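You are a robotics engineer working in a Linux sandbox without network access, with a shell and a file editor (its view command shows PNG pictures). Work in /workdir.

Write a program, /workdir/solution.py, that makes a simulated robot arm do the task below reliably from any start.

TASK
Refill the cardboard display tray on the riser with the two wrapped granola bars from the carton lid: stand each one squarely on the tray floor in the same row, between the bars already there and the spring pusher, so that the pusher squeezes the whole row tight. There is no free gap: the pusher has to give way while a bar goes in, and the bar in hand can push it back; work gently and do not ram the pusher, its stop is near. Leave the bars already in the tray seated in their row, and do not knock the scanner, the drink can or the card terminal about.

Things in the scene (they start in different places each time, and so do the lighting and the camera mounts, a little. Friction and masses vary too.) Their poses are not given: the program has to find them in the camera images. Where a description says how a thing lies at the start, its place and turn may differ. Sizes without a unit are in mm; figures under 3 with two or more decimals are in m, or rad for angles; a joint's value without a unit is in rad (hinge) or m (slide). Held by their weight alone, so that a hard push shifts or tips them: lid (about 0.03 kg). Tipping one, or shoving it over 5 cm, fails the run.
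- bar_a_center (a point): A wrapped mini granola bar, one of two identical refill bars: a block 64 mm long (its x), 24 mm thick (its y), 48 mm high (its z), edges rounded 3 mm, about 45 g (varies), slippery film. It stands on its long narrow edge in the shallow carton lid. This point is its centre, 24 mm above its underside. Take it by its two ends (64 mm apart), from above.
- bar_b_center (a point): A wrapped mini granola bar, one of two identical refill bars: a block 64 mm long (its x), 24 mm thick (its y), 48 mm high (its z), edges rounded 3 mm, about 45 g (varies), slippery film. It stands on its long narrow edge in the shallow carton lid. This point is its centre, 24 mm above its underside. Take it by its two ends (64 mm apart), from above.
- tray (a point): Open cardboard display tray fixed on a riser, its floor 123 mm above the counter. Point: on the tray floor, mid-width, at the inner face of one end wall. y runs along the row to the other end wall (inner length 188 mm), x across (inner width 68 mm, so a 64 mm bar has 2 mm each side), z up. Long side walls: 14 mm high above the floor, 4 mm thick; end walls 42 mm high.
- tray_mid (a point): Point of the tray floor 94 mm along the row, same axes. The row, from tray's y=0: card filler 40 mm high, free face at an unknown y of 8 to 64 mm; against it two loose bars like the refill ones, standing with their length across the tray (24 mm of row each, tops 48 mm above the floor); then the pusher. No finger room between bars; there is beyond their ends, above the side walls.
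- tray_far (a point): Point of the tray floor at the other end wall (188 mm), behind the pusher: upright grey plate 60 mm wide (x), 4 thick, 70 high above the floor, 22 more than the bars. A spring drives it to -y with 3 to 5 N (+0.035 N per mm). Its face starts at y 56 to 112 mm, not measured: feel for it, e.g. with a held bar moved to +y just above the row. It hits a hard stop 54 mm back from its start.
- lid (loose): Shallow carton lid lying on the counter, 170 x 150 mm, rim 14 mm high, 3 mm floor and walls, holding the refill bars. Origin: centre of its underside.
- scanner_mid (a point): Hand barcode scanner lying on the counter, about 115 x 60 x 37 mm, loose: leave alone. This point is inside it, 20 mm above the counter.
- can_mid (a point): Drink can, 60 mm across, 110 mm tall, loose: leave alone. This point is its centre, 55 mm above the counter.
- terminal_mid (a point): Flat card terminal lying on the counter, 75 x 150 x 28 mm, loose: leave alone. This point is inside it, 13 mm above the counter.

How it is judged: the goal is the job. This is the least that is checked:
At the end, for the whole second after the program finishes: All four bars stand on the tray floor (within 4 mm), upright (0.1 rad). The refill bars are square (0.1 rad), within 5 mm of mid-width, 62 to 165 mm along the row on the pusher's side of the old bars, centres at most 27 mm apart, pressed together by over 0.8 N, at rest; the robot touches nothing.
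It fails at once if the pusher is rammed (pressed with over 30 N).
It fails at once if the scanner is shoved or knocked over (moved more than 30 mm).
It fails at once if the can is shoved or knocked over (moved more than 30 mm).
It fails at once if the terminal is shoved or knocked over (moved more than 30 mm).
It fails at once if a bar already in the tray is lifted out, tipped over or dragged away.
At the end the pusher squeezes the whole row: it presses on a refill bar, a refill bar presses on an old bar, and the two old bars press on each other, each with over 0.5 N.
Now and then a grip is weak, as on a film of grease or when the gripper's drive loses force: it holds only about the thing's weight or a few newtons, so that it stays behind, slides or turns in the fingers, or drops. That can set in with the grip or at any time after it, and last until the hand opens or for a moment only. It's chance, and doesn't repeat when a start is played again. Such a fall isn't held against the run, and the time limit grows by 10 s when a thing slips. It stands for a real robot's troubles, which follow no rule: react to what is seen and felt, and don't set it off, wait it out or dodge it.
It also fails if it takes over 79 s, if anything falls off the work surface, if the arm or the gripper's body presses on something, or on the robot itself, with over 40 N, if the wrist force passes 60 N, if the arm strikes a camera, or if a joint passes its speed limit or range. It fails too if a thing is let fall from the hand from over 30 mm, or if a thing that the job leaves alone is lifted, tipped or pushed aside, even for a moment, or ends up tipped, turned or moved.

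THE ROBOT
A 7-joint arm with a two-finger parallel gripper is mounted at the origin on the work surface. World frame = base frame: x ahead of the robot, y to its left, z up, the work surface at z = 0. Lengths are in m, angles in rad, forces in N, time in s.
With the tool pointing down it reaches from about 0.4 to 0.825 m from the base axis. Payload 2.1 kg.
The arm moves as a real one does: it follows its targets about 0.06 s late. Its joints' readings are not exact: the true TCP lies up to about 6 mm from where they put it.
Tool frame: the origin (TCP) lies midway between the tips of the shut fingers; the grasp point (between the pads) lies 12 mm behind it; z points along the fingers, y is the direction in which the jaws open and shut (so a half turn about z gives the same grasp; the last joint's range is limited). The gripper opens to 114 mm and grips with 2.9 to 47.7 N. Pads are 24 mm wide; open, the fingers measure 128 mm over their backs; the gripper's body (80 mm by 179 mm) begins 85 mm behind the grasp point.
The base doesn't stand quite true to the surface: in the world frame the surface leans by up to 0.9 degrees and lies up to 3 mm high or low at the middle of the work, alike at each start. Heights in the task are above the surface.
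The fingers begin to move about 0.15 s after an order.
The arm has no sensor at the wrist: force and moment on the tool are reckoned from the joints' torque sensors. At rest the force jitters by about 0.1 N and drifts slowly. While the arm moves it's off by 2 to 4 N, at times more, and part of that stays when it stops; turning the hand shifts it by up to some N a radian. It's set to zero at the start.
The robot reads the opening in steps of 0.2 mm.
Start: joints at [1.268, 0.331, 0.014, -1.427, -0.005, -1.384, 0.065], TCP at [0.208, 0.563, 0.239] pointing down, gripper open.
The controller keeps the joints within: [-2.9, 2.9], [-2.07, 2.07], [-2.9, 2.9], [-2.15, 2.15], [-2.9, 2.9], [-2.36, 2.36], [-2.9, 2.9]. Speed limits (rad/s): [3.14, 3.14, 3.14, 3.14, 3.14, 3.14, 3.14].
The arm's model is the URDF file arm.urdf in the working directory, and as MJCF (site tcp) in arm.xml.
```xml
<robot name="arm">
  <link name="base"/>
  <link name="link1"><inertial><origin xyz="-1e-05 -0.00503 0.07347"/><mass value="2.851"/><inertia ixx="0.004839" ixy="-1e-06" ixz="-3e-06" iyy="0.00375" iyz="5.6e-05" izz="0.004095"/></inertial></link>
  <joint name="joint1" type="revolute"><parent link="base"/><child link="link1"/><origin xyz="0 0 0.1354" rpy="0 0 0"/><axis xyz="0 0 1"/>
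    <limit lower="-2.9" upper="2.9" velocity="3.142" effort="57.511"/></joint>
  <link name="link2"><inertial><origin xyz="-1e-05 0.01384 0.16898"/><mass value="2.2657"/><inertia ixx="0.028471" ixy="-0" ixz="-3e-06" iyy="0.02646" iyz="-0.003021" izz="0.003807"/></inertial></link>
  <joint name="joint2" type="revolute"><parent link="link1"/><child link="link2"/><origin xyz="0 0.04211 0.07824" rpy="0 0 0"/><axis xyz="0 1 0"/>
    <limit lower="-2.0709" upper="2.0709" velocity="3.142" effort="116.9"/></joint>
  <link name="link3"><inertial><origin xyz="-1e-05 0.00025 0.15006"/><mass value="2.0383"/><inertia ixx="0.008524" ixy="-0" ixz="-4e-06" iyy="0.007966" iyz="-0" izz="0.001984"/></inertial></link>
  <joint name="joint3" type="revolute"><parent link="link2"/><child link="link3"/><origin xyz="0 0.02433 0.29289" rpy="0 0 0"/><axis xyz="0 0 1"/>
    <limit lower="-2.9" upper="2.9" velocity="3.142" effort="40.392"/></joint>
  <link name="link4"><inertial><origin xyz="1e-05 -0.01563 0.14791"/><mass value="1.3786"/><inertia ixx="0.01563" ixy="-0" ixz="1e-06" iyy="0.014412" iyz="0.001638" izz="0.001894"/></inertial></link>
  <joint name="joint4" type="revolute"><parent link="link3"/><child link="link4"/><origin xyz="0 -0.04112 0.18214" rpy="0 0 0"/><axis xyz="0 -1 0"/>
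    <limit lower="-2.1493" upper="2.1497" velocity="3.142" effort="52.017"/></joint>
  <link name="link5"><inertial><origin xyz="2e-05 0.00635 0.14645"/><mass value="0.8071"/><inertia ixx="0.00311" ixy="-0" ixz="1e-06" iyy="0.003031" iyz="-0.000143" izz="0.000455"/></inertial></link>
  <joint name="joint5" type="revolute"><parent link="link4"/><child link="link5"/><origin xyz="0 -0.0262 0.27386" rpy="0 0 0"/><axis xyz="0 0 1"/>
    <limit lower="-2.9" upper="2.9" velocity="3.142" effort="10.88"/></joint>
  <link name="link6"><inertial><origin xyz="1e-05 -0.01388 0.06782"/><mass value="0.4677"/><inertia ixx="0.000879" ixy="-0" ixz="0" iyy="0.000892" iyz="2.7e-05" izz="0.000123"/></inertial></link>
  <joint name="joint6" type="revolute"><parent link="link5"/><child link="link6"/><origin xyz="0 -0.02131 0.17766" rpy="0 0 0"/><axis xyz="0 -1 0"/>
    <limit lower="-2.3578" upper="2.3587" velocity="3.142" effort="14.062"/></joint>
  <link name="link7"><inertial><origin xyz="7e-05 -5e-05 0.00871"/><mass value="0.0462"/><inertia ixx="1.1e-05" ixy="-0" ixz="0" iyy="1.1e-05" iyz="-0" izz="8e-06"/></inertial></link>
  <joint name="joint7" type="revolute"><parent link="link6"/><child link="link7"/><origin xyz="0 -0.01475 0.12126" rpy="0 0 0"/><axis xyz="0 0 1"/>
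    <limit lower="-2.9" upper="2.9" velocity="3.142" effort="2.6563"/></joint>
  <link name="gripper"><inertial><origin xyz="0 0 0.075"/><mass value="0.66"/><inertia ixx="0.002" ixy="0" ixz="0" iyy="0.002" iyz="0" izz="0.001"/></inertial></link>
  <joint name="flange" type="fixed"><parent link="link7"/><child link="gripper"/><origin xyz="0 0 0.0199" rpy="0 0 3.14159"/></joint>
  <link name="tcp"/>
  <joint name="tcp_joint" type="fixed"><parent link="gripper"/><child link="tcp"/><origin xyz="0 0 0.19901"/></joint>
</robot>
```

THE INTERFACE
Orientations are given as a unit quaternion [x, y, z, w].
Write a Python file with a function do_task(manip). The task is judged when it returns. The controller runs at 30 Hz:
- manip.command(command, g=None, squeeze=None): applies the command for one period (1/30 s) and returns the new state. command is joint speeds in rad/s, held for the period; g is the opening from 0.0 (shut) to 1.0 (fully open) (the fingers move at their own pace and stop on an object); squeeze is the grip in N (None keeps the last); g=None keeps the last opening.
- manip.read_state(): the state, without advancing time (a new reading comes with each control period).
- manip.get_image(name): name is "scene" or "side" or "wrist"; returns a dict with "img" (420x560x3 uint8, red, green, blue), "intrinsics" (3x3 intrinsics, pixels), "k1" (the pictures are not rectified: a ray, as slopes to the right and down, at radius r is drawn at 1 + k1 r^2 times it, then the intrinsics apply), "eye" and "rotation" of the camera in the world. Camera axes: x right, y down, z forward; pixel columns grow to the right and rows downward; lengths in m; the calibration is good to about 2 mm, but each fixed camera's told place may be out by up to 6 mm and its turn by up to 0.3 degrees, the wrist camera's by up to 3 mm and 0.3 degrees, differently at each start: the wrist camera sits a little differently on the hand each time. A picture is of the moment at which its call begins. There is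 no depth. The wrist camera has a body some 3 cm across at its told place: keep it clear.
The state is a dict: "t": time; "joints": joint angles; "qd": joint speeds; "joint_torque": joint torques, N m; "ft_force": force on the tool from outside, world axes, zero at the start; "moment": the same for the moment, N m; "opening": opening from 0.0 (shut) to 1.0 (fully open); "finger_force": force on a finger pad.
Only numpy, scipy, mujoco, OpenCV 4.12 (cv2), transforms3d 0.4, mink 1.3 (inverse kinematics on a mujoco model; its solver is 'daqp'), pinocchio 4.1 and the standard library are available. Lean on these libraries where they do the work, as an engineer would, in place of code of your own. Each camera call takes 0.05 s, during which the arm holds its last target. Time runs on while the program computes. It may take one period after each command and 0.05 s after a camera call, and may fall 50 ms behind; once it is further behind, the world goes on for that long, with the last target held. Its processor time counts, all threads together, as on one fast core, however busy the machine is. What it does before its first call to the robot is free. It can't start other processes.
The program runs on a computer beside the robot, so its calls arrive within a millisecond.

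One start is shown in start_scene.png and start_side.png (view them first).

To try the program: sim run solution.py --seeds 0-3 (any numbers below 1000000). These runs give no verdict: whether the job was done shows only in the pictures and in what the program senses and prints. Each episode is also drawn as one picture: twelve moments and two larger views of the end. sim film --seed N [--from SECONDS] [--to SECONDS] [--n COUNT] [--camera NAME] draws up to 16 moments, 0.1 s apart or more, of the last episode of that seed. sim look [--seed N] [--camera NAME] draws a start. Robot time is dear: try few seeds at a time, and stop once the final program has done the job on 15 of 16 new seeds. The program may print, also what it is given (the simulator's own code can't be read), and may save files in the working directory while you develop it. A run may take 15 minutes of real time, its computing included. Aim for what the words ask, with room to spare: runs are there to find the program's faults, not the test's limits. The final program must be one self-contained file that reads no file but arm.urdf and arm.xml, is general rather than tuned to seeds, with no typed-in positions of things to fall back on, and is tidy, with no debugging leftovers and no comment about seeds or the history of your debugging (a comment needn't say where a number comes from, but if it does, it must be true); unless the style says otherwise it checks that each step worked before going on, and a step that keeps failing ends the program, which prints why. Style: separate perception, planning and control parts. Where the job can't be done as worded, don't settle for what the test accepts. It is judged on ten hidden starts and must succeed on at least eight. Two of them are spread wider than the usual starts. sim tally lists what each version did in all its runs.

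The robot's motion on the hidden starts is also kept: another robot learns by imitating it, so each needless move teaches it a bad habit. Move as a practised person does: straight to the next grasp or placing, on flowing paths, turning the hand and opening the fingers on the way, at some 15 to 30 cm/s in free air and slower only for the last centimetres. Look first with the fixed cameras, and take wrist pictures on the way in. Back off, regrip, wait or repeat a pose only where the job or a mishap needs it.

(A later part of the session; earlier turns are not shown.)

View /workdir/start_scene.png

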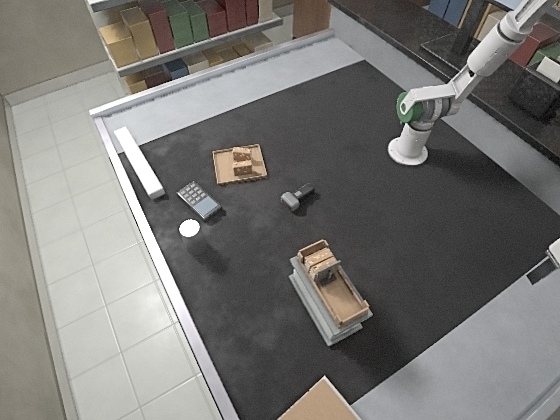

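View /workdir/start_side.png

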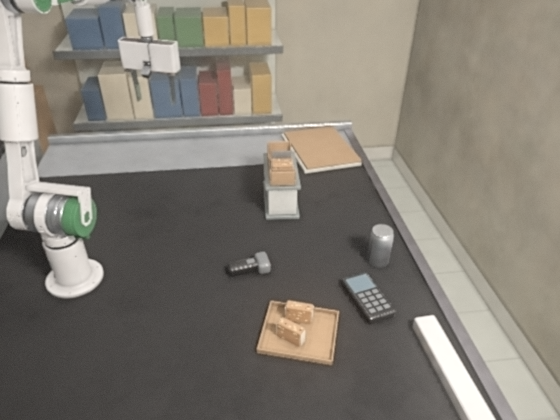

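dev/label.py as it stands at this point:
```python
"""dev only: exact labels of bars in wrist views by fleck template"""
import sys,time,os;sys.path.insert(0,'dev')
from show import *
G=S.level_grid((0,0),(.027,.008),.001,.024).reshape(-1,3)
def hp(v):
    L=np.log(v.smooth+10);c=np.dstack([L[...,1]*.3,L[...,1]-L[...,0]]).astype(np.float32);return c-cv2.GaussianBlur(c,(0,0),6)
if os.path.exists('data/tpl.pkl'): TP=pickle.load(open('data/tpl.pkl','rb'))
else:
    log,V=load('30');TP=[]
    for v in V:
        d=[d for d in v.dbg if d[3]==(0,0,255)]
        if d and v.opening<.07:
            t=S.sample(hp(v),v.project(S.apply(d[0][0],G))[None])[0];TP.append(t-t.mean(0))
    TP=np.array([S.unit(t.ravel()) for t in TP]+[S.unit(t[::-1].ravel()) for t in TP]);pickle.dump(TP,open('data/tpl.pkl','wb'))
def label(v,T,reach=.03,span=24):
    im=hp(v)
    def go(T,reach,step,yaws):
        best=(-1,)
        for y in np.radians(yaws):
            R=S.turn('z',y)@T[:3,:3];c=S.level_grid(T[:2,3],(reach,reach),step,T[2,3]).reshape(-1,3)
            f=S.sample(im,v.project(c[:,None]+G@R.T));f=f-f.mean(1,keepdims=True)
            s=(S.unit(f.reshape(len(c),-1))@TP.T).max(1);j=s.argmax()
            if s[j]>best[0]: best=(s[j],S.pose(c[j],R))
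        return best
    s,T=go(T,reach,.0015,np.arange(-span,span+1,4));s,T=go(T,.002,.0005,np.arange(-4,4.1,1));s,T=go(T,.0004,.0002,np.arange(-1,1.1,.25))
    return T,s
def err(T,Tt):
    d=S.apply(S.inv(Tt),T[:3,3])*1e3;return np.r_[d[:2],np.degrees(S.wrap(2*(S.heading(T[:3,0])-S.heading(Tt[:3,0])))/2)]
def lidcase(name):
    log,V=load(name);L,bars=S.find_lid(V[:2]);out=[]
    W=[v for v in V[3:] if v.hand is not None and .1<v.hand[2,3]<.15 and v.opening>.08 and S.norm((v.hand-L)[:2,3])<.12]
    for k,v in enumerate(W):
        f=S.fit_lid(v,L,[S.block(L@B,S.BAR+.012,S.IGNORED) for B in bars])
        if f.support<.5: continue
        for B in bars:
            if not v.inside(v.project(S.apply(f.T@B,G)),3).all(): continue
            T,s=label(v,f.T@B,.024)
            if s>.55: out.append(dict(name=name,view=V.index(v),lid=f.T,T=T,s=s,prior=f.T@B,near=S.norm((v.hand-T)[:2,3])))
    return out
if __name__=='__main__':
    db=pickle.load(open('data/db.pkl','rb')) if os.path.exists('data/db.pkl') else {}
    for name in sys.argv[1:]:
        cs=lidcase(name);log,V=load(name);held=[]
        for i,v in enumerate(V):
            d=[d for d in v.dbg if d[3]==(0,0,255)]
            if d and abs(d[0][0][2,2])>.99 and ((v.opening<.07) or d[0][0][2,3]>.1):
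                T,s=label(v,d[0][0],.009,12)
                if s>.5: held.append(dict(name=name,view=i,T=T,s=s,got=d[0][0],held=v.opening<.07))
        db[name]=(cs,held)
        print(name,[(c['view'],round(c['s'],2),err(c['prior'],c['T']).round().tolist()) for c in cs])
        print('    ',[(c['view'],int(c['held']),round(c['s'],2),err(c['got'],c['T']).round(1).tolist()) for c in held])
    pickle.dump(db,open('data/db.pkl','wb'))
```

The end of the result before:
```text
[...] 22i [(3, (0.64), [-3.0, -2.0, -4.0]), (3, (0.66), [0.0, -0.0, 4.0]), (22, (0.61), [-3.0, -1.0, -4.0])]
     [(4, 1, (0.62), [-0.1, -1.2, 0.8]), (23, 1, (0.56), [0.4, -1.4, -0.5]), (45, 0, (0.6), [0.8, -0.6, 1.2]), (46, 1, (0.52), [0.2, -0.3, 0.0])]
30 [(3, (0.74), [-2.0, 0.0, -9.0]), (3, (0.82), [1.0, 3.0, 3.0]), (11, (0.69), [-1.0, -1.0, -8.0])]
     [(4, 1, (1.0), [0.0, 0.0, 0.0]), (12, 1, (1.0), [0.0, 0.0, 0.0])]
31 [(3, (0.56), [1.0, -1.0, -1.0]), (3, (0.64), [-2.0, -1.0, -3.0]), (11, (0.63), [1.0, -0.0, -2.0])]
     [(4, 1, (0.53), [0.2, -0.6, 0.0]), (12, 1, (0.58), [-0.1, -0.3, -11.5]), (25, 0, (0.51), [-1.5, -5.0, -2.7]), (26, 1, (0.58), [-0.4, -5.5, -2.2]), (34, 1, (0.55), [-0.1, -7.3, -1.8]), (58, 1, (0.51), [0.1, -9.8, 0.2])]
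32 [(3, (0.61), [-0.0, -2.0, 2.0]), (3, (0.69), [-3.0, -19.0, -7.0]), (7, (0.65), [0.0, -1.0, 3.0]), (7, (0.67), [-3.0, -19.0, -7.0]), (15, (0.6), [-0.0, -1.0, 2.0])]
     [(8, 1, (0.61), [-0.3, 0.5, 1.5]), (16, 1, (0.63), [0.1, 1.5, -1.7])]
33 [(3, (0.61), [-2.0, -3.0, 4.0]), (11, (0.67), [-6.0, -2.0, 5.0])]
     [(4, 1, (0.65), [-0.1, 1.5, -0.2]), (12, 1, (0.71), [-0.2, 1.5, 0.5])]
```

```bash
cd /workdir && cat > dev/relabel.py <<'EOF'
import sys;sys.path.insert(0,'dev')
import label as Lb
from label import *
db=pickle.load(open('data/db.pkl','rb'));acc=[[],[]];E=[[],[]]
for name,(cs,held) in db.items():
    log,V=load(name)
    for c in cs+held:
        v=V[c['view']];T=c['T']
        f=S.sample(hp(v),v.project(S.apply(T,G))[None])[0];k=(S.unit((f-f.mean(0)).ravel())@TP.T).argmax()
        if k>1: T=T@S.pose(rotation=S.turn('z',np.pi))
        g=S.level_grid((0,0),(.036,.016),.0002,.024)
        acc[k%2].append(S.sample(hp(v),v.project(S.apply(T,g))))
        if 'got' in c: E[k%2].append(err(c['got'],T))
ims=[];tp=[]
for a,e in zip(acc,E):
    m=np.median(a,0).astype(np.float32);e=np.median(e,0);print(len(a),e)
    P=S.pose((e[0]*1e-3,e[1]*1e-3,0),S.turn('z',np.radians(e[2])))
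    at=lambda pts:S.sample(m,(S.apply(P,pts)[...,:2]+(.036,.016))/.0002)
    im=at(g);im=np.dstack([im[...,0],im[...,0],im[...,1]]);im=(128+im*2500).clip(0,255).astype(np.uint8);cv2.rectangle(im,(20,20),(340,140),(255,0,0));ims.append(cv2.resize(im,None,fx=2,fy=2))
    t=at(G[None])[0];tp.append(t-t.mean(0))
sheet(ims,2,'a.png')
pickle.dump(np.array([S.unit(t.ravel()) for t in tp]+[S.unit(t[::-1].ravel()) for t in tp]),open('data/tpl.pkl','wb'))
EOF
python dev/relabel.py; python dev/label.py 1lid 2lid 3lid 7lid 8lid 10lid 11lid 12lid 13lid 14lid 15lid 16lid 17lid 19lid 0 6 2 12 17 3i 8i 21i 22i 30 31 32 33 | sed 's/np.float32//g' | grep -v '^     \[\]' | cut -c1-400
```

View /workdir/pics/a.png

```text
59 [ 0.1733 -0.3162  1.    ]
60 [-0.1037  0.     -0.25  ]
1lid [(4, (0.93), [0.0, 3.0, -3.0]), (4, (0.94), [3.0, -1.0, -2.0]), (5, (0.91), [0.0, 3.0, -2.0]), (5, (0.94), [3.0, -1.0, -3.0])]
2lid [(4, (0.88), [-0.0, 0.0, 0.0]), (4, (0.95), [1.0, -1.0, -5.0]), (5, (0.87), [-0.0, 0.0, 0.0]), (5, (0.97), [1.0, -2.0, -5.0])]
3lid [(4, (0.82), [-0.0, 3.0, 4.0]), (4, (0.8), [2.0, -2.0, 4.0]), (5, (0.83), [-0.0, 3.0, 4.0]), (5, (0.8), [2.0, -2.0, 4.0])]
7lid [(4, (0.81), [-4.0, -1.0, 0.0]), (4, (0.93), [3.0, 2.0, -2.0]), (5, (0.74), [-4.0, -1.0, -0.0]), (5, (0.95), [3.0, 3.0, -2.0])]
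8lid [(4, (0.82), [1.0, 1.0, -1.0]), (4, (0.91), [2.0, 0.0, -2.0]), (5, (0.77), [1.0, 1.0, -0.0]), (5, (0.91), [2.0, 0.0, -2.0])]
10lid [(4, (0.94), [-2.0, 3.0, -1.0]), (4, (0.9), [1.0, -0.0, -2.0]), (5, (0.94), [-2.0, 2.0, -0.0]), (5, (0.92), [0.0, -0.0, -2.0])]
11lid [(4, (0.83), [4.0, 5.0, 3.0]), (4, (0.94), [1.0, 2.0, -4.0]), (5, (0.82), [4.0, 4.0, 4.0]), (5, (0.95), [1.0, 2.0, -3.0])]
12lid [(4, (0.89), [-1.0, -4.0, -8.0]), (4, (0.81), [-0.0, -2.0, -6.0]), (5, (0.89), [-1.0, -4.0, -8.0]), (5, (0.77), [0.0, -2.0, -5.0])]
13lid [(4, (0.91), [0.0, 2.0, -6.0]), (4, (0.91), [2.0, -1.0, 5.0]), (5, (0.88), [0.0, 2.0, -6.0]), (5, (0.9), [2.0, -1.0, 6.0])]
14lid [(4, (0.96), [-1.0, -2.0, 1.0]), (4, (0.92), [1.0, -0.0, -5.0]), (5, (0.89), [-1.0, -2.0, 1.0]), (5, (0.88), [1.0, -1.0, -5.0])]
15lid [(4, (0.97), [0.0, -2.0, -2.0]), (4, (0.93), [-1.0, 1.0, -2.0]), (5, (0.95), [0.0, -2.0, -2.0]), (5, (0.94), [-0.0, 1.0, -2.0])]
16lid [(4, (0.69), [-1.0, 1.0, -0.0]), (4, (0.9), [-3.0, -1.0, 2.0]), (5, (0.66), [-1.0, 0.0, -2.0]), (5, (0.85), [-3.0, -1.0, 2.0])]
17lid [(4, (0.83), [2.0, 3.0, 2.0]), (4, (0.86), [-1.0, 1.0, 0.0]), (5, (0.84), [1.0, 3.0, 2.0]), (5, (0.88), [-1.0, 1.0, 0.0])]
19lid [(4, (0.93), [-1.0, 2.0, 0.0]), (5, (0.94), [-1.0, 2.0, 0.0])]
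0 [(4, (0.81), [-2.0, -2.0, -6.0]), (4, (0.86), [-1.0, -1.0, -3.0]), (10, (0.91), [-2.0, -2.0, -6.0])]
     [(5, 1, (0.74), [-0.6, 0.4, 0.0]), (6, 1, (0.7), [-0.6, 0.1, -0.8]), (7, 1, (0.73), [-0.5, 0.7, -0.2]), (8, 1, (0.73), [-0.3, 0.1, -0.5]), (11, 1, (0.76), [-0.1, 0.8, 0.0]), (12, 1, (0.81), [-0.3, 1.7, 0.0]), (13, 1, (0.76), [-0.3, 1.3, 0.5]), (14, 1, (0.74), [-1.2, 1.2, 0.2])]
6 [(3, (0.9), [0.0, -2.0, 5.0]), (3, (0.89), [2.0, 2.0, -4.0]), (9, (0.95), [0.0, -1.0, 4.0])]
     [(4, 1, (0.59), [-1.0, 3.0, -0.5]), (10, 1, (0.81), [0.0, -0.2, 0.0])]
2 [(3, (0.86), [-1.0, -1.0, 0.0]), (3, (0.94), [1.0, -1.0, -5.0]), (10, (0.89), [-0.0, 1.0, 0.0])]
     [(4, 1, (0.86), [-0.2, -1.0, 2.2]), (11, 1, (0.88), [-0.7, 2.0, 0.3])]
12 [(3, (0.9), [-2.0, -3.0, -9.0]), (3, (0.73), [0.0, -4.0, -5.0]), (10, (0.8), [0.0, -2.0, -4.0])]
     [(4, 1, (0.78), [0.3, 0.7, -0.8]), (11, 1, (0.69), [-0.4, -1.5, -4.0])]
17 [(3, (0.9), [-1.0, 1.0, 0.0]), (10, (0.89), [2.0, 3.0, 2.0])]
     [(4, 1, (0.84), [0.3, 0.5, -0.5]), (11, 1, (0.86), [0.0, 0.2, 1.0])]
3i [(3, (0.8), [-0.0, 4.0, 4.0]), (3, (0.83), [2.0, -1.0, 4.0])]
     [(4, 1, (0.78), [0.3, 0.1, -0.2]), (9, 1, (0.68), [0.2, -0.0, 0.8]), (12, 1, (0.66), [-0.8, 0.0, 0.0]), (15, 1, (0.65), [-1.0, -0.2, 0.5]), (23, 1, (0.67), [-0.3, 0.0, 0.8])]
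8i [(3, (0.89), [1.0, 1.0, -1.0]), (3, (0.92), [2.0, 1.0, -2.0])]
     [(4, 1, (0.84), [-0.6, -1.1, 0.3])]
21i [(3, (0.95), [-0.0, -2.0, -2.0]), (3, (0.91), [0.0, -2.0, 2.0]), (11, (0.96), [0.0, -2.0, 2.0])]
     [(4, 1, (0.84), [0.3, 0.0, 0.0]), (12, 1, (0.8), [-0.0, 1.0, 1.0]), (19, 1, (0.8), [-0.0, 0.8, 0.5])]
22i [(3, (0.94), [-3.0, -1.0, -5.0]), (3, (0.97), [0.0, -0.0, 4.0]), (22, (0.96), [-3.0, -0.0, -5.0])]
     [(4, 1, (0.78), [-0.2, -1.0, 1.0]), (23, 1, (0.83), [0.1, -0.9, -0.5]), (45, 0, (0.91), [0.5, -0.0, 0.5]), (46, 1, (0.81), [0.0, 0.2, 0.0])]
30 [(3, (0.77), [-1.0, 1.0, -10.0]), (3, (0.89), [1.0, 3.0, 1.0]), (11, (0.95), [-1.0, -1.0, -8.0])]
     [(4, 1, (0.75), [-0.2, 0.2, -1.8]), (12, 1, (0.73), [-0.0, 0.2, 0.0])]
31 [(3, (0.89), [1.0, -1.0, -1.0]), (3, (0.9), [-2.0, -0.0, -3.0]), (11, (0.92), [1.0, -0.0, -1.0])]
     [(4, 1, (0.79), [0.2, -0.0, 0.0]), (12, 1, (0.74), [0.0, -0.8, -10.5]), (25, 0, (0.84), [-1.5, -5.0, -2.7]), (26, 1, (0.84), [-0.3, -5.8, -1.5]), (34, 1, (0.79), [0.2, -7.7, -1.0]), (42, 1, (0.77), [0.1, -8.3, 0.2]), (50, 1, (0.78), [-0.2, -8.5, 0.5]), (58, 1, (0.78), [0.2, -10.2, 1.0])]
32 [(3, (0.83), [-0.0, -1.0, 3.0]), (3, (0.94), [-3.0, -20.0, -7.0]), (7, (0.87), [0.0, -1.0, 3.0]), (7, (0.95), [-3.0, -20.0, -7.0]), (15, (0.88), [-0.0, -1.0, 3.0])]
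     [(8, 1, (0.89), [-0.1, 0.3, 0.8]), (16, 1, (0.75), [-0.2, 1.8, -1.5])]
33 [(3, (0.91), [-2.0, -3.0, 3.0]), (3, (0.7), [-6.0, -3.0, 2.0]), (11, (0.8), [-6.0, -2.0, 3.0])]
     [(4, 1, (0.87), [0.1, 1.4, -0.2]), (12, 1, (0.71), [-0.0, 1.4, -1.0])]
```

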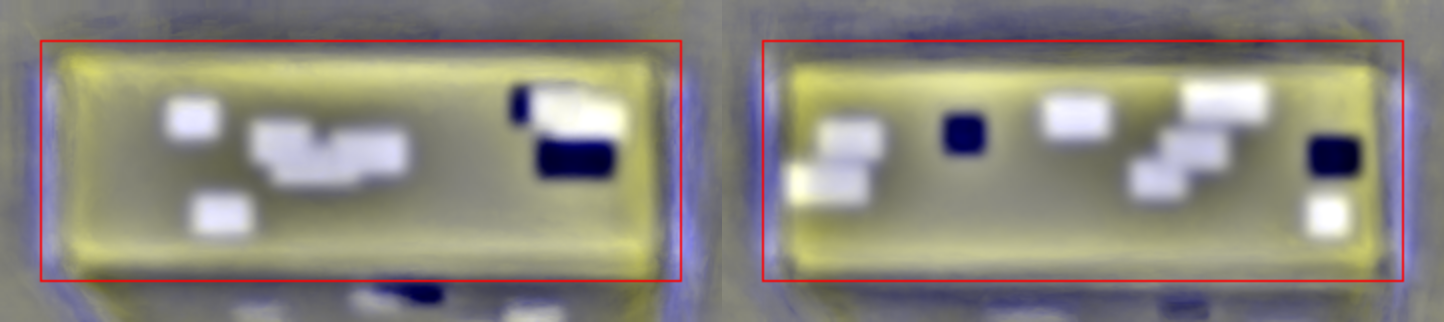

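```bash
cd /workdir && cat > dev/feat.py <<'EOF'
import sys;sys.path.insert(0,'dev')
from label import *
from itertools import product
MM=1e-3;BAR=S.BAR
class Fm:
    def __init__(s,view,centre,radius,blur=1.,k=12):
        s.view=view;scale,middle=view.K[0,0]/S.norm(centre-view.eye),view.project(centre)
        s.corner=np.clip(middle-scale*radius,0,view.size-9).astype(int)
        (x0,y0),(x1,y1)=s.corner,np.clip(middle+scale*radius,s.corner+9,view.size).astype(int)
        gx,gy=(cv2.Sobel(view.channels[y0:y1,x0:x1],cv2.CV_32F,*o,scale=1/8) for o in((1,0),(0,1)))
        xx,yy,xy=((a*b).sum(-1) for a,b in((gx,gx),(gy,gy),(gx,gy)))
        noise=k*np.percentile((xx+yy)[::2,::2],30)+2;sg=max(.5,scale*MM*blur)
        B=lambda f:cv2.GaussianBlur(f.astype(np.float32),(0,0),sg)
        s.t=B(np.dstack([xx-yy,2*xy,xx+yy])/(xx+yy+noise)[...,None])
        n=np.sqrt(xx+yy+noise)[...,None];s.gx,s.gy=(cv2.GaussianBlur((g/n).astype(np.float32),(0,0),max(.4,sg/2)) for g in (gx,gy))
        L=np.log(view.smooth[y0:y1,x0:x1]+10);c=(L[...,2]-L[...,0]).astype(np.float32)
        s.w=B(np.tanh((c-cv2.GaussianBlur(c,(0,0),max(1.5,scale*3*MM)))/.06))
    def feats(s,R,centres):
        v=s.view;T=S.pose(centres.mean(0),R)
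        middle,half,signs,_=S.bar_edges(6*MM);sight=S.unit(S.apply(S.inv(T),v.eye)-middle);faces=(signs*sight>.12).sum(1)
        rim=S.unit(np.cross(half,sight));rim*=np.sign((rim*signs).sum(1))[:,None]
        middle=middle+.003*np.where(faces[:,None]==2,S.unit(signs),rim);keep=faces>0
        middle,half,signs,faces=middle[keep],half[keep],signs[keep],faces[keep]
        def at(im,P): 
            px=v.project(S.apply(T,P));d=v.project(centres)-v.project(T[:3,3])-s.corner
            return cv2.remap(im,(d[:,None]+px).astype(np.float32),None,cv2.INTER_LINEAR)
        def dirs(P,h): return v.project(S.apply(T,P+h))-v.project(S.apply(T,P))
        def orient(P,h):
            a=2*S.heading(dirs(P,h).T);f=at(s.t,P);return -(f[...,0]*np.cos(a)+f[...,1]*np.sin(a)),f[...,2]
        al=dirs(middle,half);ln=S.norm(al,axis=1);nr=S.unit(np.c_[al[:,1],-al[:,0]]);w=ln/ln.sum()
        o,_=orient(middle,half);lg=half[:,0]!=0
        g=at(s.gx,middle)*nr[:,0,None]+at(s.gy,middle)*nr[:,1,None]
        ids=(signs@(9,3,1)).astype(int);F=[]
        groups=[lg&(faces==1),lg&(faces==2),~lg]
        F+=[(o*w*m).sum(1) for m in groups]
        for m in groups: F.append(sum((S.norm((g[:,ids==i]*w[ids==i,None]).sum(1),axis=-1) for i in np.unique(ids[m])),np.zeros(len(centres))))
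        e=S.unit(S.apply(S.inv(T),v.eye));X=np.array([.002,0,0])
        for ax in (2,1):
            P=np.array([np.r_[x,(u,np.sign(e[2])) if ax==2 else (np.sign(e[1]),u)] for x in np.linspace(-.8,.8,9) for u in (-.55,-.18,.18,.55)])*BAR/2
            a,b=orient(P,X);k=float(abs(e[ax])>.2);F+=[k*b.mean(1),k*a.mean(1)]
        L=np.array([middle[ids==i].mean(0) for i in np.unique(ids[lg])])
        P=(L[:,None]+np.outer([-48,-44,-40,40,44,48],(MM,0,0))).reshape(-1,3);F.append(orient(P,X)[0].mean(1))
        m=lg&(faces==1);cc=v.project(T[:3,3]);out=S.unit(np.cross(half[m],S.apply(S.inv(T),v.eye)-middle[m]));out*=np.sign((out*signs[m]).sum(1))[:,None]
        a,b=orient(np.vstack([middle[m]+out*.004,middle[m]+out*.008]),X);F+=[b.mean(1),a.mean(1)]
        P=np.array([(x,y,.0215) for x in(-.0316,.0316) for y in np.linspace(-.008,.008,5)]);F.append(at(s.w,P).mean(1))
        return np.array(F).T
NAMES='o_sil o_crease o_end c_sil c_crease c_end topE topO sideE sideO ext outE outO seal'.split()
def cases():
    db=pickle.load(open('data/db.pkl','rb'))
    for name,(cs,held) in db.items():
        log,V=load(name)
        for c in cs: yield dict(c,v=V[c['view']],kind='lid',V=V)
        for c in held:
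            if c['s']>.6: yield dict(c,v=V[c['view']],kind='held' if c['held'] else 'row',V=V)
if __name__=='__main__':
    D=[];seen=set()
    for c in cases():
        v,T=c['v'],c['T'];m=Fm(v,T[:3,3],.085);yaws=np.arange(-15,16,3)
        loc=S.level_grid((0,0),(.009 if c['kind']!='held' else 0,.024 if c['kind']=='lid' else .012),.0015,0).reshape(-1,3)
        F=np.array([m.feats(S.turn('z',np.radians(y))@T[:3,:3],S.apply(T,loc)) for y in yaws])
        E=np.array([np.c_[loc[:,:2]*1e3,np.full(len(loc),y)] for y in yaws])
        D.append((c['kind'],c['name'],c['view'],F.reshape(-1,F.shape[-1]),E.reshape(-1,3)))
        key=(c['name'].replace('lid','').replace('i',''),tuple((S.apply(S.inv(c['lid']),T[:3,3])[:2]//.025))) if c['kind']=='lid' else None
        if key and key not in seen:
            seen.add(key);V=c['V'];rim,_=S.find_rectangle(V[:2],S.LID[2],S.LID[:2])
            trials=[[S.fit_level(u,S.lid_solid(rim@S.pose((0,0,-S.LID[2]),S.turn('z',yw)))) for u in V[:2]] for yw in (0,np.pi/2)]
            fits=max(trials,key=lambda f:f[0].support+f[1].support);B=S.inv(c['lid'])@T;F=0;yaws=np.arange(-30,31,10)
            loc=S.level_grid((0,0),(.018,.03),.003,0).reshape(-1,3)
            for u,f in zip(V[:2],fits):
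                Tb=f.T@S.pose((0,0,-.007))@B;m=Fm(u,Tb[:3,3],.13)
                F=F+np.array([m.feats(S.turn('z',np.radians(y))@Tb[:3,:3],S.apply(Tb,loc)) for y in yaws])/2
            E=np.array([np.c_[loc[:,:2]*1e3,np.full(len(loc),y)] for y in yaws])
            D.append(('fixed',c['name'],0,F.reshape(-1,F.shape[-1]),E.reshape(-1,3)))
    pickle.dump(D,open('data/feat.pkl','wb'));print(len(D))
EOF
time python dev/feat.py; cat > dev/learn.py <<'EOF'
import pickle,numpy as np
from scipy.optimize import minimize
from scipy.special import logsumexp
np.set_printoptions(precision=2,suppress=True,linewidth=200)
N='o_sil o_crease o_end c_sil c_crease c_end topE topO sideE sideO ext outE outO seal'.split()
D=pickle.load(open('data/feat.pkl','rb'))
def sets(k,E):
    a=abs(E)
    if k=='fixed': return (a[:,0]<3.1)&(a[:,1]<3.1)&(a[:,2]<1),(a[:,0]>7)|(a[:,1]>7)|(a[:,2]>11)
    return (a[:,0]<1.6)&(a[:,1]<1.6)&(a[:,2]<1),(a[:,0]>4)|(a[:,1]>2)|(a[:,2]>4)
def report(w,tag):
    out=[]
    for kind in ('lid','held','row','fixed'):
        m=[]
        for k,n,v,F,E in D:
            if k==kind: p,q=sets(k,E);s=F@w;m.append((s[p].max()-s[q].max())/(s[p].max()-np.median(s)))
        m=np.array(m);out.append('%s %d/%d min %.2f p10 %.2f'%(kind,(m<0).sum(),len(m),m.min(),np.percentile(m,10)))
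    print(tag,w/abs(w).max(),'\n      ',' | '.join(out))
def learn(use,ties=None):
    A=np.zeros((len(N),len(use)))
    for j,u in enumerate(use):
        for n in u.split('+'): A[N.index(n),j]=1
    P=[(F[p]@A,F[p|q]@A) for k,n,v,F,E in D for p,q in [sets(k,E)]]
    def f(w):
        L=2e-3*w@w;g=4e-3*w
        for a,b in P:
            sa,sb=a@w,b@w;la,lb=logsumexp(sa),logsumexp(sb);L+=lb-la;g=g+np.exp(sb-lb)@b-np.exp(sa-la)@a
        return L,g
    r=minimize(f,np.ones(len(use)),jac=True,method='L-BFGS-B');report(A@r.x,'%s loss %.1f\n   '%(use,r.fun))
report(np.array([1,1,1,0,0,0,.27,0,.23,0,0,0,0,0]),'old')
learn(N)
O='o_sil+o_crease+o_end';C='c_sil+c_crease+c_end'
learn([O,'topE+sideE','topO+sideO','ext'])
learn([O,'topE+sideE','topO+sideO','ext','outE','outO'])
learn([O,'topE+sideE','topO+sideO','ext','seal'])
learn([C,'topE+sideE','topO+sideO','ext'])
learn([C,O,'topE+sideE','topO+sideO','ext'])
learn([C,O,'topE+sideE','topO+sideO','ext','seal'])
learn(['o_sil+o_crease','o_end','topE+sideE','topO+sideO','ext','outE','outO'])
EOF
python dev/learn.py
```

```text
178
old [1.   1.   1.   0.   0.   0.   0.27 0.   0.23 0.   0.   0.   0.   0.  ] 
       lid 7/92 min -0.29 p10 0.02 | held 3/40 min -0.17 p10 0.06 | row 0/2 min 0.03 p10 0.05 | fixed 3/44 min -0.72 p10 0.18
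['o_sil', 'o_crease', 'o_end', 'c_sil', 'c_crease', 'c_end', 'topE', 'topO', 'sideE', 'sideO', 'ext', 'outE', 'outO', 'seal'] loss 32.1
    [ 0.75  0.6   1.    0.09  0.56  0.36 -0.28 -0.03  0.26 -0.14 -0.14 -0.27  0.03  0.3 ] 
       lid 0/92 min 0.03 p10 0.09 | held 2/40 min -0.10 p10 0.12 | row 0/2 min 0.18 p10 0.20 | fixed 2/44 min -0.43 p10 0.15
['o_sil+o_crease+o_end', 'topE+sideE', 'topO+sideO', 'ext'] loss 39.7
    [ 1.    1.    1.    0.    0.    0.    0.01 -0.05  0.01 -0.05 -0.19  0.    0.    0.  ] 
       lid 2/92 min -0.02 p10 0.06 | held 1/40 min -0.03 p10 0.08 | row 0/2 min 0.07 p10 0.09 | fixed 3/44 min -0.73 p10 0.19
['o_sil+o_crease+o_end', 'topE+sideE', 'topO+sideO', 'ext', 'outE', 'outO'] loss 38.5
    [ 1.    1.    1.    0.    0.    0.   -0.04 -0.05 -0.04 -0.05 -0.17 -0.09 -0.01  0.  ] 
       lid 2/92 min -0.01 p10 0.06 | held 1/40 min -0.04 p10 0.07 | row 0/2 min 0.07 p10 0.09 | fixed 3/44 min -0.74 p10 0.21
['o_sil+o_crease+o_end', 'topE+sideE', 'topO+sideO', 'ext', 'seal'] loss 33.1
    [ 1.    1.    1.    0.    0.    0.    0.01 -0.05  0.01 -0.05 -0.15  0.    0.    0.18] 
       lid 0/92 min 0.03 p10 0.09 | held 0/40 min 0.01 p10 0.04 | row 0/2 min 0.07 p10 0.09 | fixed 3/44 min -0.76 p10 0.14
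['c_sil+c_crease+c_end', 'topE+sideE', 'topO+sideO', 'ext'] loss 111.6
    [ 0.    0.    0.    1.    1.    1.    0.08 -0.03  0.08 -0.03 -0.18  0.    0.    0.  ] 
       lid 16/92 min -0.51 p10 -0.09 | held 5/40 min -0.45 p10 -0.03 | row 1/2 min -0.14 p10 -0.10 | fixed 3/44 min -0.35 p10 0.09
['c_sil+c_crease+c_end', 'o_sil+o_crease+o_end', 'topE+sideE', 'topO+sideO', 'ext'] loss 39.1
    [ 1.    1.    1.    0.07  0.07  0.07  0.01 -0.06  0.01 -0.06 -0.19  0.    0.    0.  ] 
       lid 4/92 min -0.05 p10 0.07 | held 1/40 min -0.05 p10 0.10 | row 0/2 min 0.10 p10 0.11 | fixed 3/44 min -0.74 p10 0.19
['c_sil+c_crease+c_end', 'o_sil+o_crease+o_end', 'topE+sideE', 'topO+sideO', 'ext', 'seal'] loss 32.7
    [ 1.    1.    1.    0.06  0.06  0.06  0.02 -0.06  0.02 -0.06 -0.15  0.    0.    0.18] 
       lid 0/92 min 0.01 p10 0.09 | held 1/40 min -0.01 p10 0.09 | row 0/2 min 0.09 p10 0.10 | fixed 3/44 min -0.77 p10 0.14
['o_sil+o_crease', 'o_end', 'topE+sideE', 'topO+sideO', 'ext', 'outE', 'outO'] loss 46.2
    [ 0.88  0.88  1.    0.    0.    0.   -0.04 -0.05 -0.04 -0.05 -0.14 -0.09  0.01  0.  ] 
       lid 0/92 min 0.00 p10 0.07 | held 1/40 min -0.03 p10 0.07 | row 0/2 min 0.07 p10 0.09 | fixed 2/44 min -0.75 p10 0.21

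real	0m10.674s
user	0m10.824s
sys	0m0.423s
```

```bash
cd /workdir && cat > dev/learn2.py <<'EOF'
import pickle,numpy as np,sys
np.set_printoptions(precision=2,suppress=True,linewidth=200)
N='o_sil o_crease o_end c_sil c_crease c_end topE topO sideE sideO ext outE outO seal'.split()
D=pickle.load(open(sys.argv[1] if len(sys.argv)>1 else 'data/feat.pkl','rb'))
def rep(**k):
    w=np.array([k.get(n,0) for n in N]);print(k)
    for kind in ('lid','held','row','fixed'):
        R=[]
        for kk,n,v,F,E in D:
            if kk!=kind: continue
            s=F@w;a=abs(E);q=(a[:,0]>7)|(a[:,1]>(7 if kind=='fixed' else 4))|(a[:,2]>(11 if kind=='fixed' else 7))
            R.append(((s[~q].max()-s[q].max())/(s[~q].max()-np.median(s)),n,v,E[s.argmax()],s[~q].max()))
        R.sort(key=lambda r:r[0]);e=np.array([r[3] for r in R])
        print('  ',kind,'rms',np.sqrt((e**2).mean(0)),'score %.2f %.2f'%(min(r[4] for r in R),np.median([r[4] for r in R])),[(round(float(r[0]),2),r[1],r[2])+((r[3].round().tolist(),) if r[0]<0 else ()) for r in R[:5]])
o=dict(o_sil=1,o_crease=1,o_end=1)
if len(sys.argv)<2:
  rep(**o,topE=.27,sideE=.23)
  rep(**o,topO=-.05,sideO=-.05,ext=-.17)
  rep(**o,topE=.1,sideE=.1,topO=-.1,sideO=-.1,ext=-.2,outE=-.1)
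rep(**o,topE=.05,sideE=.05,topO=-.07,sideO=-.07,ext=-.2,seal=.18)
rep(o_sil=1,o_crease=1,o_end=1.5,topE=.05,sideE=.05,topO=-.07,sideO=-.07,ext=-.2,outE=-.15,seal=.25)
EOF
python dev/learn2.py
```

```text
{'o_sil': 1, 'o_crease': 1, 'o_end': 1, 'topE': 0.27, 'sideE': 0.23}
   lid rms [1.21 5.5  1.71] score 0.49 0.75 [(-0.29, '33', 3, [-2.0, 22.0, 3.0]), (-0.2, '7lid', 5, [2.0, 24.0, -12.0]), (-0.1, '2', 3, [-2.0, -24.0, 3.0]), (-0.07, '14lid', 5, [2.0, 22.0, -3.0]), (-0.03, '12', 3, [2.0, -22.0, 0.0])]
   held rms [0.   1.36 1.84] score 0.57 0.69 [(-0.17, '3i', 12, [0.0, 5.0, 9.0]), (0.16, '3i', 15), (0.21, '31', 12), (0.21, '0', 5), (0.21, '31', 50)]
   row rms [1.06 0.   0.  ] score 0.69 0.80 [(0.07, '31', 25), (0.28, '22i', 45)]
   fixed rms [1.75 3.62 2.61] score 0.65 0.88 [(-0.72, '32', 0, [-3.0, -18.0, -10.0]), (-0.04, '6', 0, [-3.0, -9.0, -10.0]), (0.05, '32', 0), (0.14, '33', 0), (0.17, '0', 0)]
{'o_sil': 1, 'o_crease': 1, 'o_end': 1, 'topO': -0.05, 'sideO': -0.05, 'ext': -0.17}
   lid rms [1.09 2.77 1.17] score 0.36 0.53 [(-0.0, '3i', 3, [3.0, 24.0, 0.0]), (0.07, '30', 3), (0.1, '10lid', 4), (0.12, '7lid', 5), (0.13, '12lid', 4)]
   held rms [0.   1.11 1.06] score 0.39 0.50 [(0.08, '3i', 12), (0.26, '31', 12), (0.3, '31', 42), (0.31, '31', 50), (0.32, '22i', 23)]
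   row rms [1.06 0.   0.  ] score 0.51 0.54 [(0.1, '31', 25), (0.29, '22i', 45)]
   fixed rms [1.57 3.62 2.13] score 0.27 0.52 [(-0.75, '32', 0, [-3.0, -18.0, -10.0]), (-0.03, '6', 0, [0.0, -9.0, 0.0]), (0.03, '32', 0), (0.15, '33', 0), (0.19, '7lid', 0)]
{'o_sil': 1, 'o_crease': 1, 'o_end': 1, 'topE': 0.1, 'sideE': 0.1, 'topO': -0.1, 'sideO': -0.1, 'ext': -0.2, 'outE': -0.1}
   lid rms [1.21 1.17 1.25] score 0.40 0.56 [(0.08, '3i', 3), (0.14, '30', 3), (0.16, '12lid', 4), (0.16, '32', 3), (0.17, '16lid', 4)]
   held rms [0.   2.2  1.06] score 0.40 0.53 [(-0.07, '3i', 12, [0.0, -12.0, 0.0]), (0.09, '3i', 15), (0.22, '31', 12), (0.27, '31', 42), (0.27, '31', 50)]
   row rms [1.5 0.  0. ] score 0.53 0.57 [(0.1, '31', 25), (0.35, '22i', 45)]
   fixed rms [1.57 4.27 0.  ] score 0.32 0.56 [(-0.61, '32', 0, [0.0, -18.0, 0.0]), (-0.07, '32', 0, [-3.0, 15.0, 0.0]), (-0.0, '6', 0, [0.0, -9.0, 0.0]), (0.14, '33', 0), (0.18, '7lid', 0)]
{'o_sil': 1, 'o_crease': 1, 'o_end': 1, 'topE': 0.05, 'sideE': 0.05, 'topO': -0.07, 'sideO': -0.07, 'ext': -0.2, 'seal': 0.18}
   lid rms [0.56 1.04 0.99] score 0.48 0.64 [(0.05, '30', 3), (0.16, '32', 3), (0.19, '16lid', 5), (0.21, '3i', 3), (0.23, '1lid', 5)]
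   held rms [0.   1.03 0.95] score 0.46 0.55 [(0.16, '0', 14), (0.26, '3i', 12), (0.33, '31', 12), (0.34, '31', 50), (0.34, '22i', 23)]
   row rms [1.5 0.  0. ] score 0.52 0.56 [(0.07, '31', 25), (0.23, '22i', 45)]
   fixed rms [1.63 4.19 1.51] score 0.33 0.58 [(-0.67, '32', 0, [-3.0, -18.0, -10.0]), (-0.04, '6', 0, [0.0, -9.0, 0.0]), (-0.01, '32', 0, [-3.0, 15.0, 0.0]), (0.12, '33', 0), (0.15, '7lid', 0)]
{'o_sil': 1, 'o_crease': 1, 'o_end': 1.5, 'topE': 0.05, 'sideE': 0.05, 'topO': -0.07, 'sideO': -0.07, 'ext': -0.2, 'outE': -0.15, 'seal': 0.25}
   lid rms [0.61 1.   0.88] score 0.54 0.69 [(0.08, '30', 3), (0.17, '32', 3), (0.21, '16lid', 5), (0.23, '17lid', 4), (0.23, '21i', 3)]
   held rms [0.   1.01 1.06] score 0.50 0.60 [(0.1, '0', 14), (0.21, '3i', 12), (0.23, '3i', 15), (0.3, '0', 5), (0.33, '22i', 23)]
   row rms [1.5 0.  0. ] score 0.53 0.55 [(0.08, '31', 25), (0.3, '22i', 45)]
   fixed rms [1.69 4.19 1.51] score 0.29 0.59 [(-0.55, '32', 0, [-3.0, -18.0, -10.0]), (-0.12, '32', 0, [-3.0, 15.0, 0.0]), (-0.01, '6', 0, [0.0, -9.0, 0.0]), (0.15, '33', 0), (0.16, '6', 0)]
```

```bash
cd /workdir && cat > dev/t20.py <<'EOF'
import sys;sys.path.insert(0,'dev')
from label import *
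db=pickle.load(open('data/db.pkl','rb'));ims=[]
for name,(cs,_) in db.items():
    if not cs: continue
    log,V=load(name);rim,_=S.find_rectangle(V[:2],S.LID[2],S.LID[:2])
    trials=[[S.fit_level(u,S.lid_solid(rim@S.pose((0,0,-S.LID[2]),S.turn('z',yw)))) for u in V[:2]] for yw in (0,np.pi/2)]
    fits=max(trials,key=lambda f:f[0].support+f[1].support)
    print(name,[(round(f.support,2),err(f.T,cs[0]['lid']).round(1).tolist()) for f in fits],[round(f[0].support+f[1].support,2) for f in trials],err(rim,cs[0]['lid']).round(1))
    if name in('32','6','33'):
        for u,f in zip(V[:2],fits):
            T=f.T@S.pose((0,0,-.007));Bs=[T@S.inv(c['lid'])@c['T'] for c in cs[:2]]
            ims.append(crop(S,u,T[:3,3],(50,40),6,[(f.T,S.colour_outline(u,S.lid_solid(T),[],S.TAN,.016),0,(255,0,0))]+[(B,S.bar_outline(u,B),0,(0,0,255)) for B in Bs]))
sheet(ims,2,'a.png')
EOF
python dev/t20.py
```

View /workdir/pics/a.png

```text
1lid [(0.91, [-6.5, 1.6, 0.3]), (0.9, [-5.2, 1.5, 0.4])] [1.81, 0.58] [-6.4  3.7 -4.4]
2lid [(1.0, [6.4, 8.1, 0.6]), (0.93, [14.9, 0.8, 0.8])] [1.93, 0.95] [ 8.3  2.2 -2.4]
3lid [(0.98, [6.2, 2.7, 0.7]), (0.95, [6.9, 0.1, 1.2])] [1.93, 0.57] [ 6.1 -3.9  4.9]
7lid [(0.88, [-1.4, 5.0, 0.1]), (1.0, [7.2, 5.2, 0.4])] [1.88, 0.9] [0.6 0.6 2.9]
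8lid [(0.98, [-8.1, 4.8, 0.8]), (0.93, [-4.5, 4.0, 0.8])] [1.9, 0.93] [-8.6  1.1  1. ]
10lid [(0.88, [-0.7, -6.6, -0.1]), (0.95, [5.3, -10.1, 0.7])] [1.83, 1.05] [ 4.2 -6.9 -1.7]
11lid [(1.0, [2.8, 5.0, 0.9]), (0.93, [-6.4, -5.2, 1.5])] [0.9, 1.93] [-24.    2.4  86.8]
12lid [(1.0, [1.9, -1.9, 1.0]), (0.88, [1.9, 4.3, 0.9])] [1.88, 0.83] [ 5.   0.2 -0.2]
13lid [(0.95, [0.2, -1.0, 0.2]), (0.93, [-0.8, -4.5, 1.6])] [1.88, 0.64] [-3.1 -1.2  5.5]
14lid [(0.98, [5.7, 6.6, 0.6]), (0.88, [2.9, -0.8, 1.2])] [1.86, 0.79] [6.9 1.5 1.1]
15lid [(1.0, [1.1, 1.3, 0.2]), (1.0, [2.9, 3.5, 0.6])] [2.0, 0.58] [4.5 4.9 4. ]
16lid [(1.0, [9.0, 5.2, 1.1]), (0.95, [5.1, -3.3, 0.9])] [1.95, 0.79] [10.   6.1  1.9]
17lid [(0.76, [-8.0, -2.6, 0.8]), (0.89, [-0.8, -2.1, 0.1])] [1.65, 0.93] [-6.6  4.3  2.4]
19lid [(1.0, [-0.7, -0.8, 1.1]), (1.0, [4.5, 1.8, 1.0])] [2.0, 1.05] [5.  3.6 2.2]
0 [(1.0, [-4.7, -1.2, 0.4]), (0.9, [3.6, 4.6, 0.4])] [1.9, 0.76] [ 2.9 -0.6  1.6]
6 [(1.0, [9.1, 0.8, 0.8]), (0.83, [10.2, 16.1, -0.3])] [1.83, 0.79] [12.1  7.3  3.8]
2 [(1.0, [7.1, 8.7, 0.7]), (0.93, [15.6, 1.4, 0.9])] [1.93, 0.95] [ 9.   2.8 -2.4]
12 [(1.0, [2.1, -1.4, 0.9]), (0.88, [2.1, 4.8, 0.9])] [1.88, 0.83] [ 5.2  0.7 -0.3]
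17 [(0.76, [-8.8, -4.0, 0.8]), (0.89, [-1.6, -3.4, 0.0])] [1.65, 0.93] [-7.4  2.9  2.4]
3i [(0.98, [6.2, 2.7, 0.7]), (0.95, [6.9, 0.1, 1.2])] [1.93, 0.57] [ 6.1 -3.8  5. ]
8i [(0.98, [-8.7, 3.5, 0.9]), (0.93, [-5.1, 2.7, 0.8])] [1.9, 0.93] [-9.2 -0.2  1. ]
21i [(1.0, [2.3, -1.3, 0.4]), (1.0, [0.1, -1.4, 0.7])] [2.0, 0.79] [ 1.8 -2.   1.5]
22i [(1.0, [-0.0, 5.4, 0.6]), (1.0, [5.9, 5.6, 0.7])] [2.0, 0.93] [3.6 3.4 4.7]
30 [(1.0, [5.2, 2.8, 0.2]), (0.87, [5.2, 3.2, 0.6])] [1.87, 0.85] [10.6  8.  -0.6]
31 [(0.95, [1.1, -8.9, 1.0]), (0.88, [-2.9, -0.0, 0.4])] [1.83, 1.07] [ 4.1 -3.5  0.6]
32 [(1.0, [-0.1, 3.7, 0.9]), (0.45, [-5.4, 10.1, 2.7])] [1.45, 1.01] [-6.6  7.2  5.6]
33 [(1.0, [-3.2, -1.5, 0.9]), (0.95, [4.5, 1.6, 0.8])] [1.95, 0.76] [ 4.1 -4.6  2.2]
```

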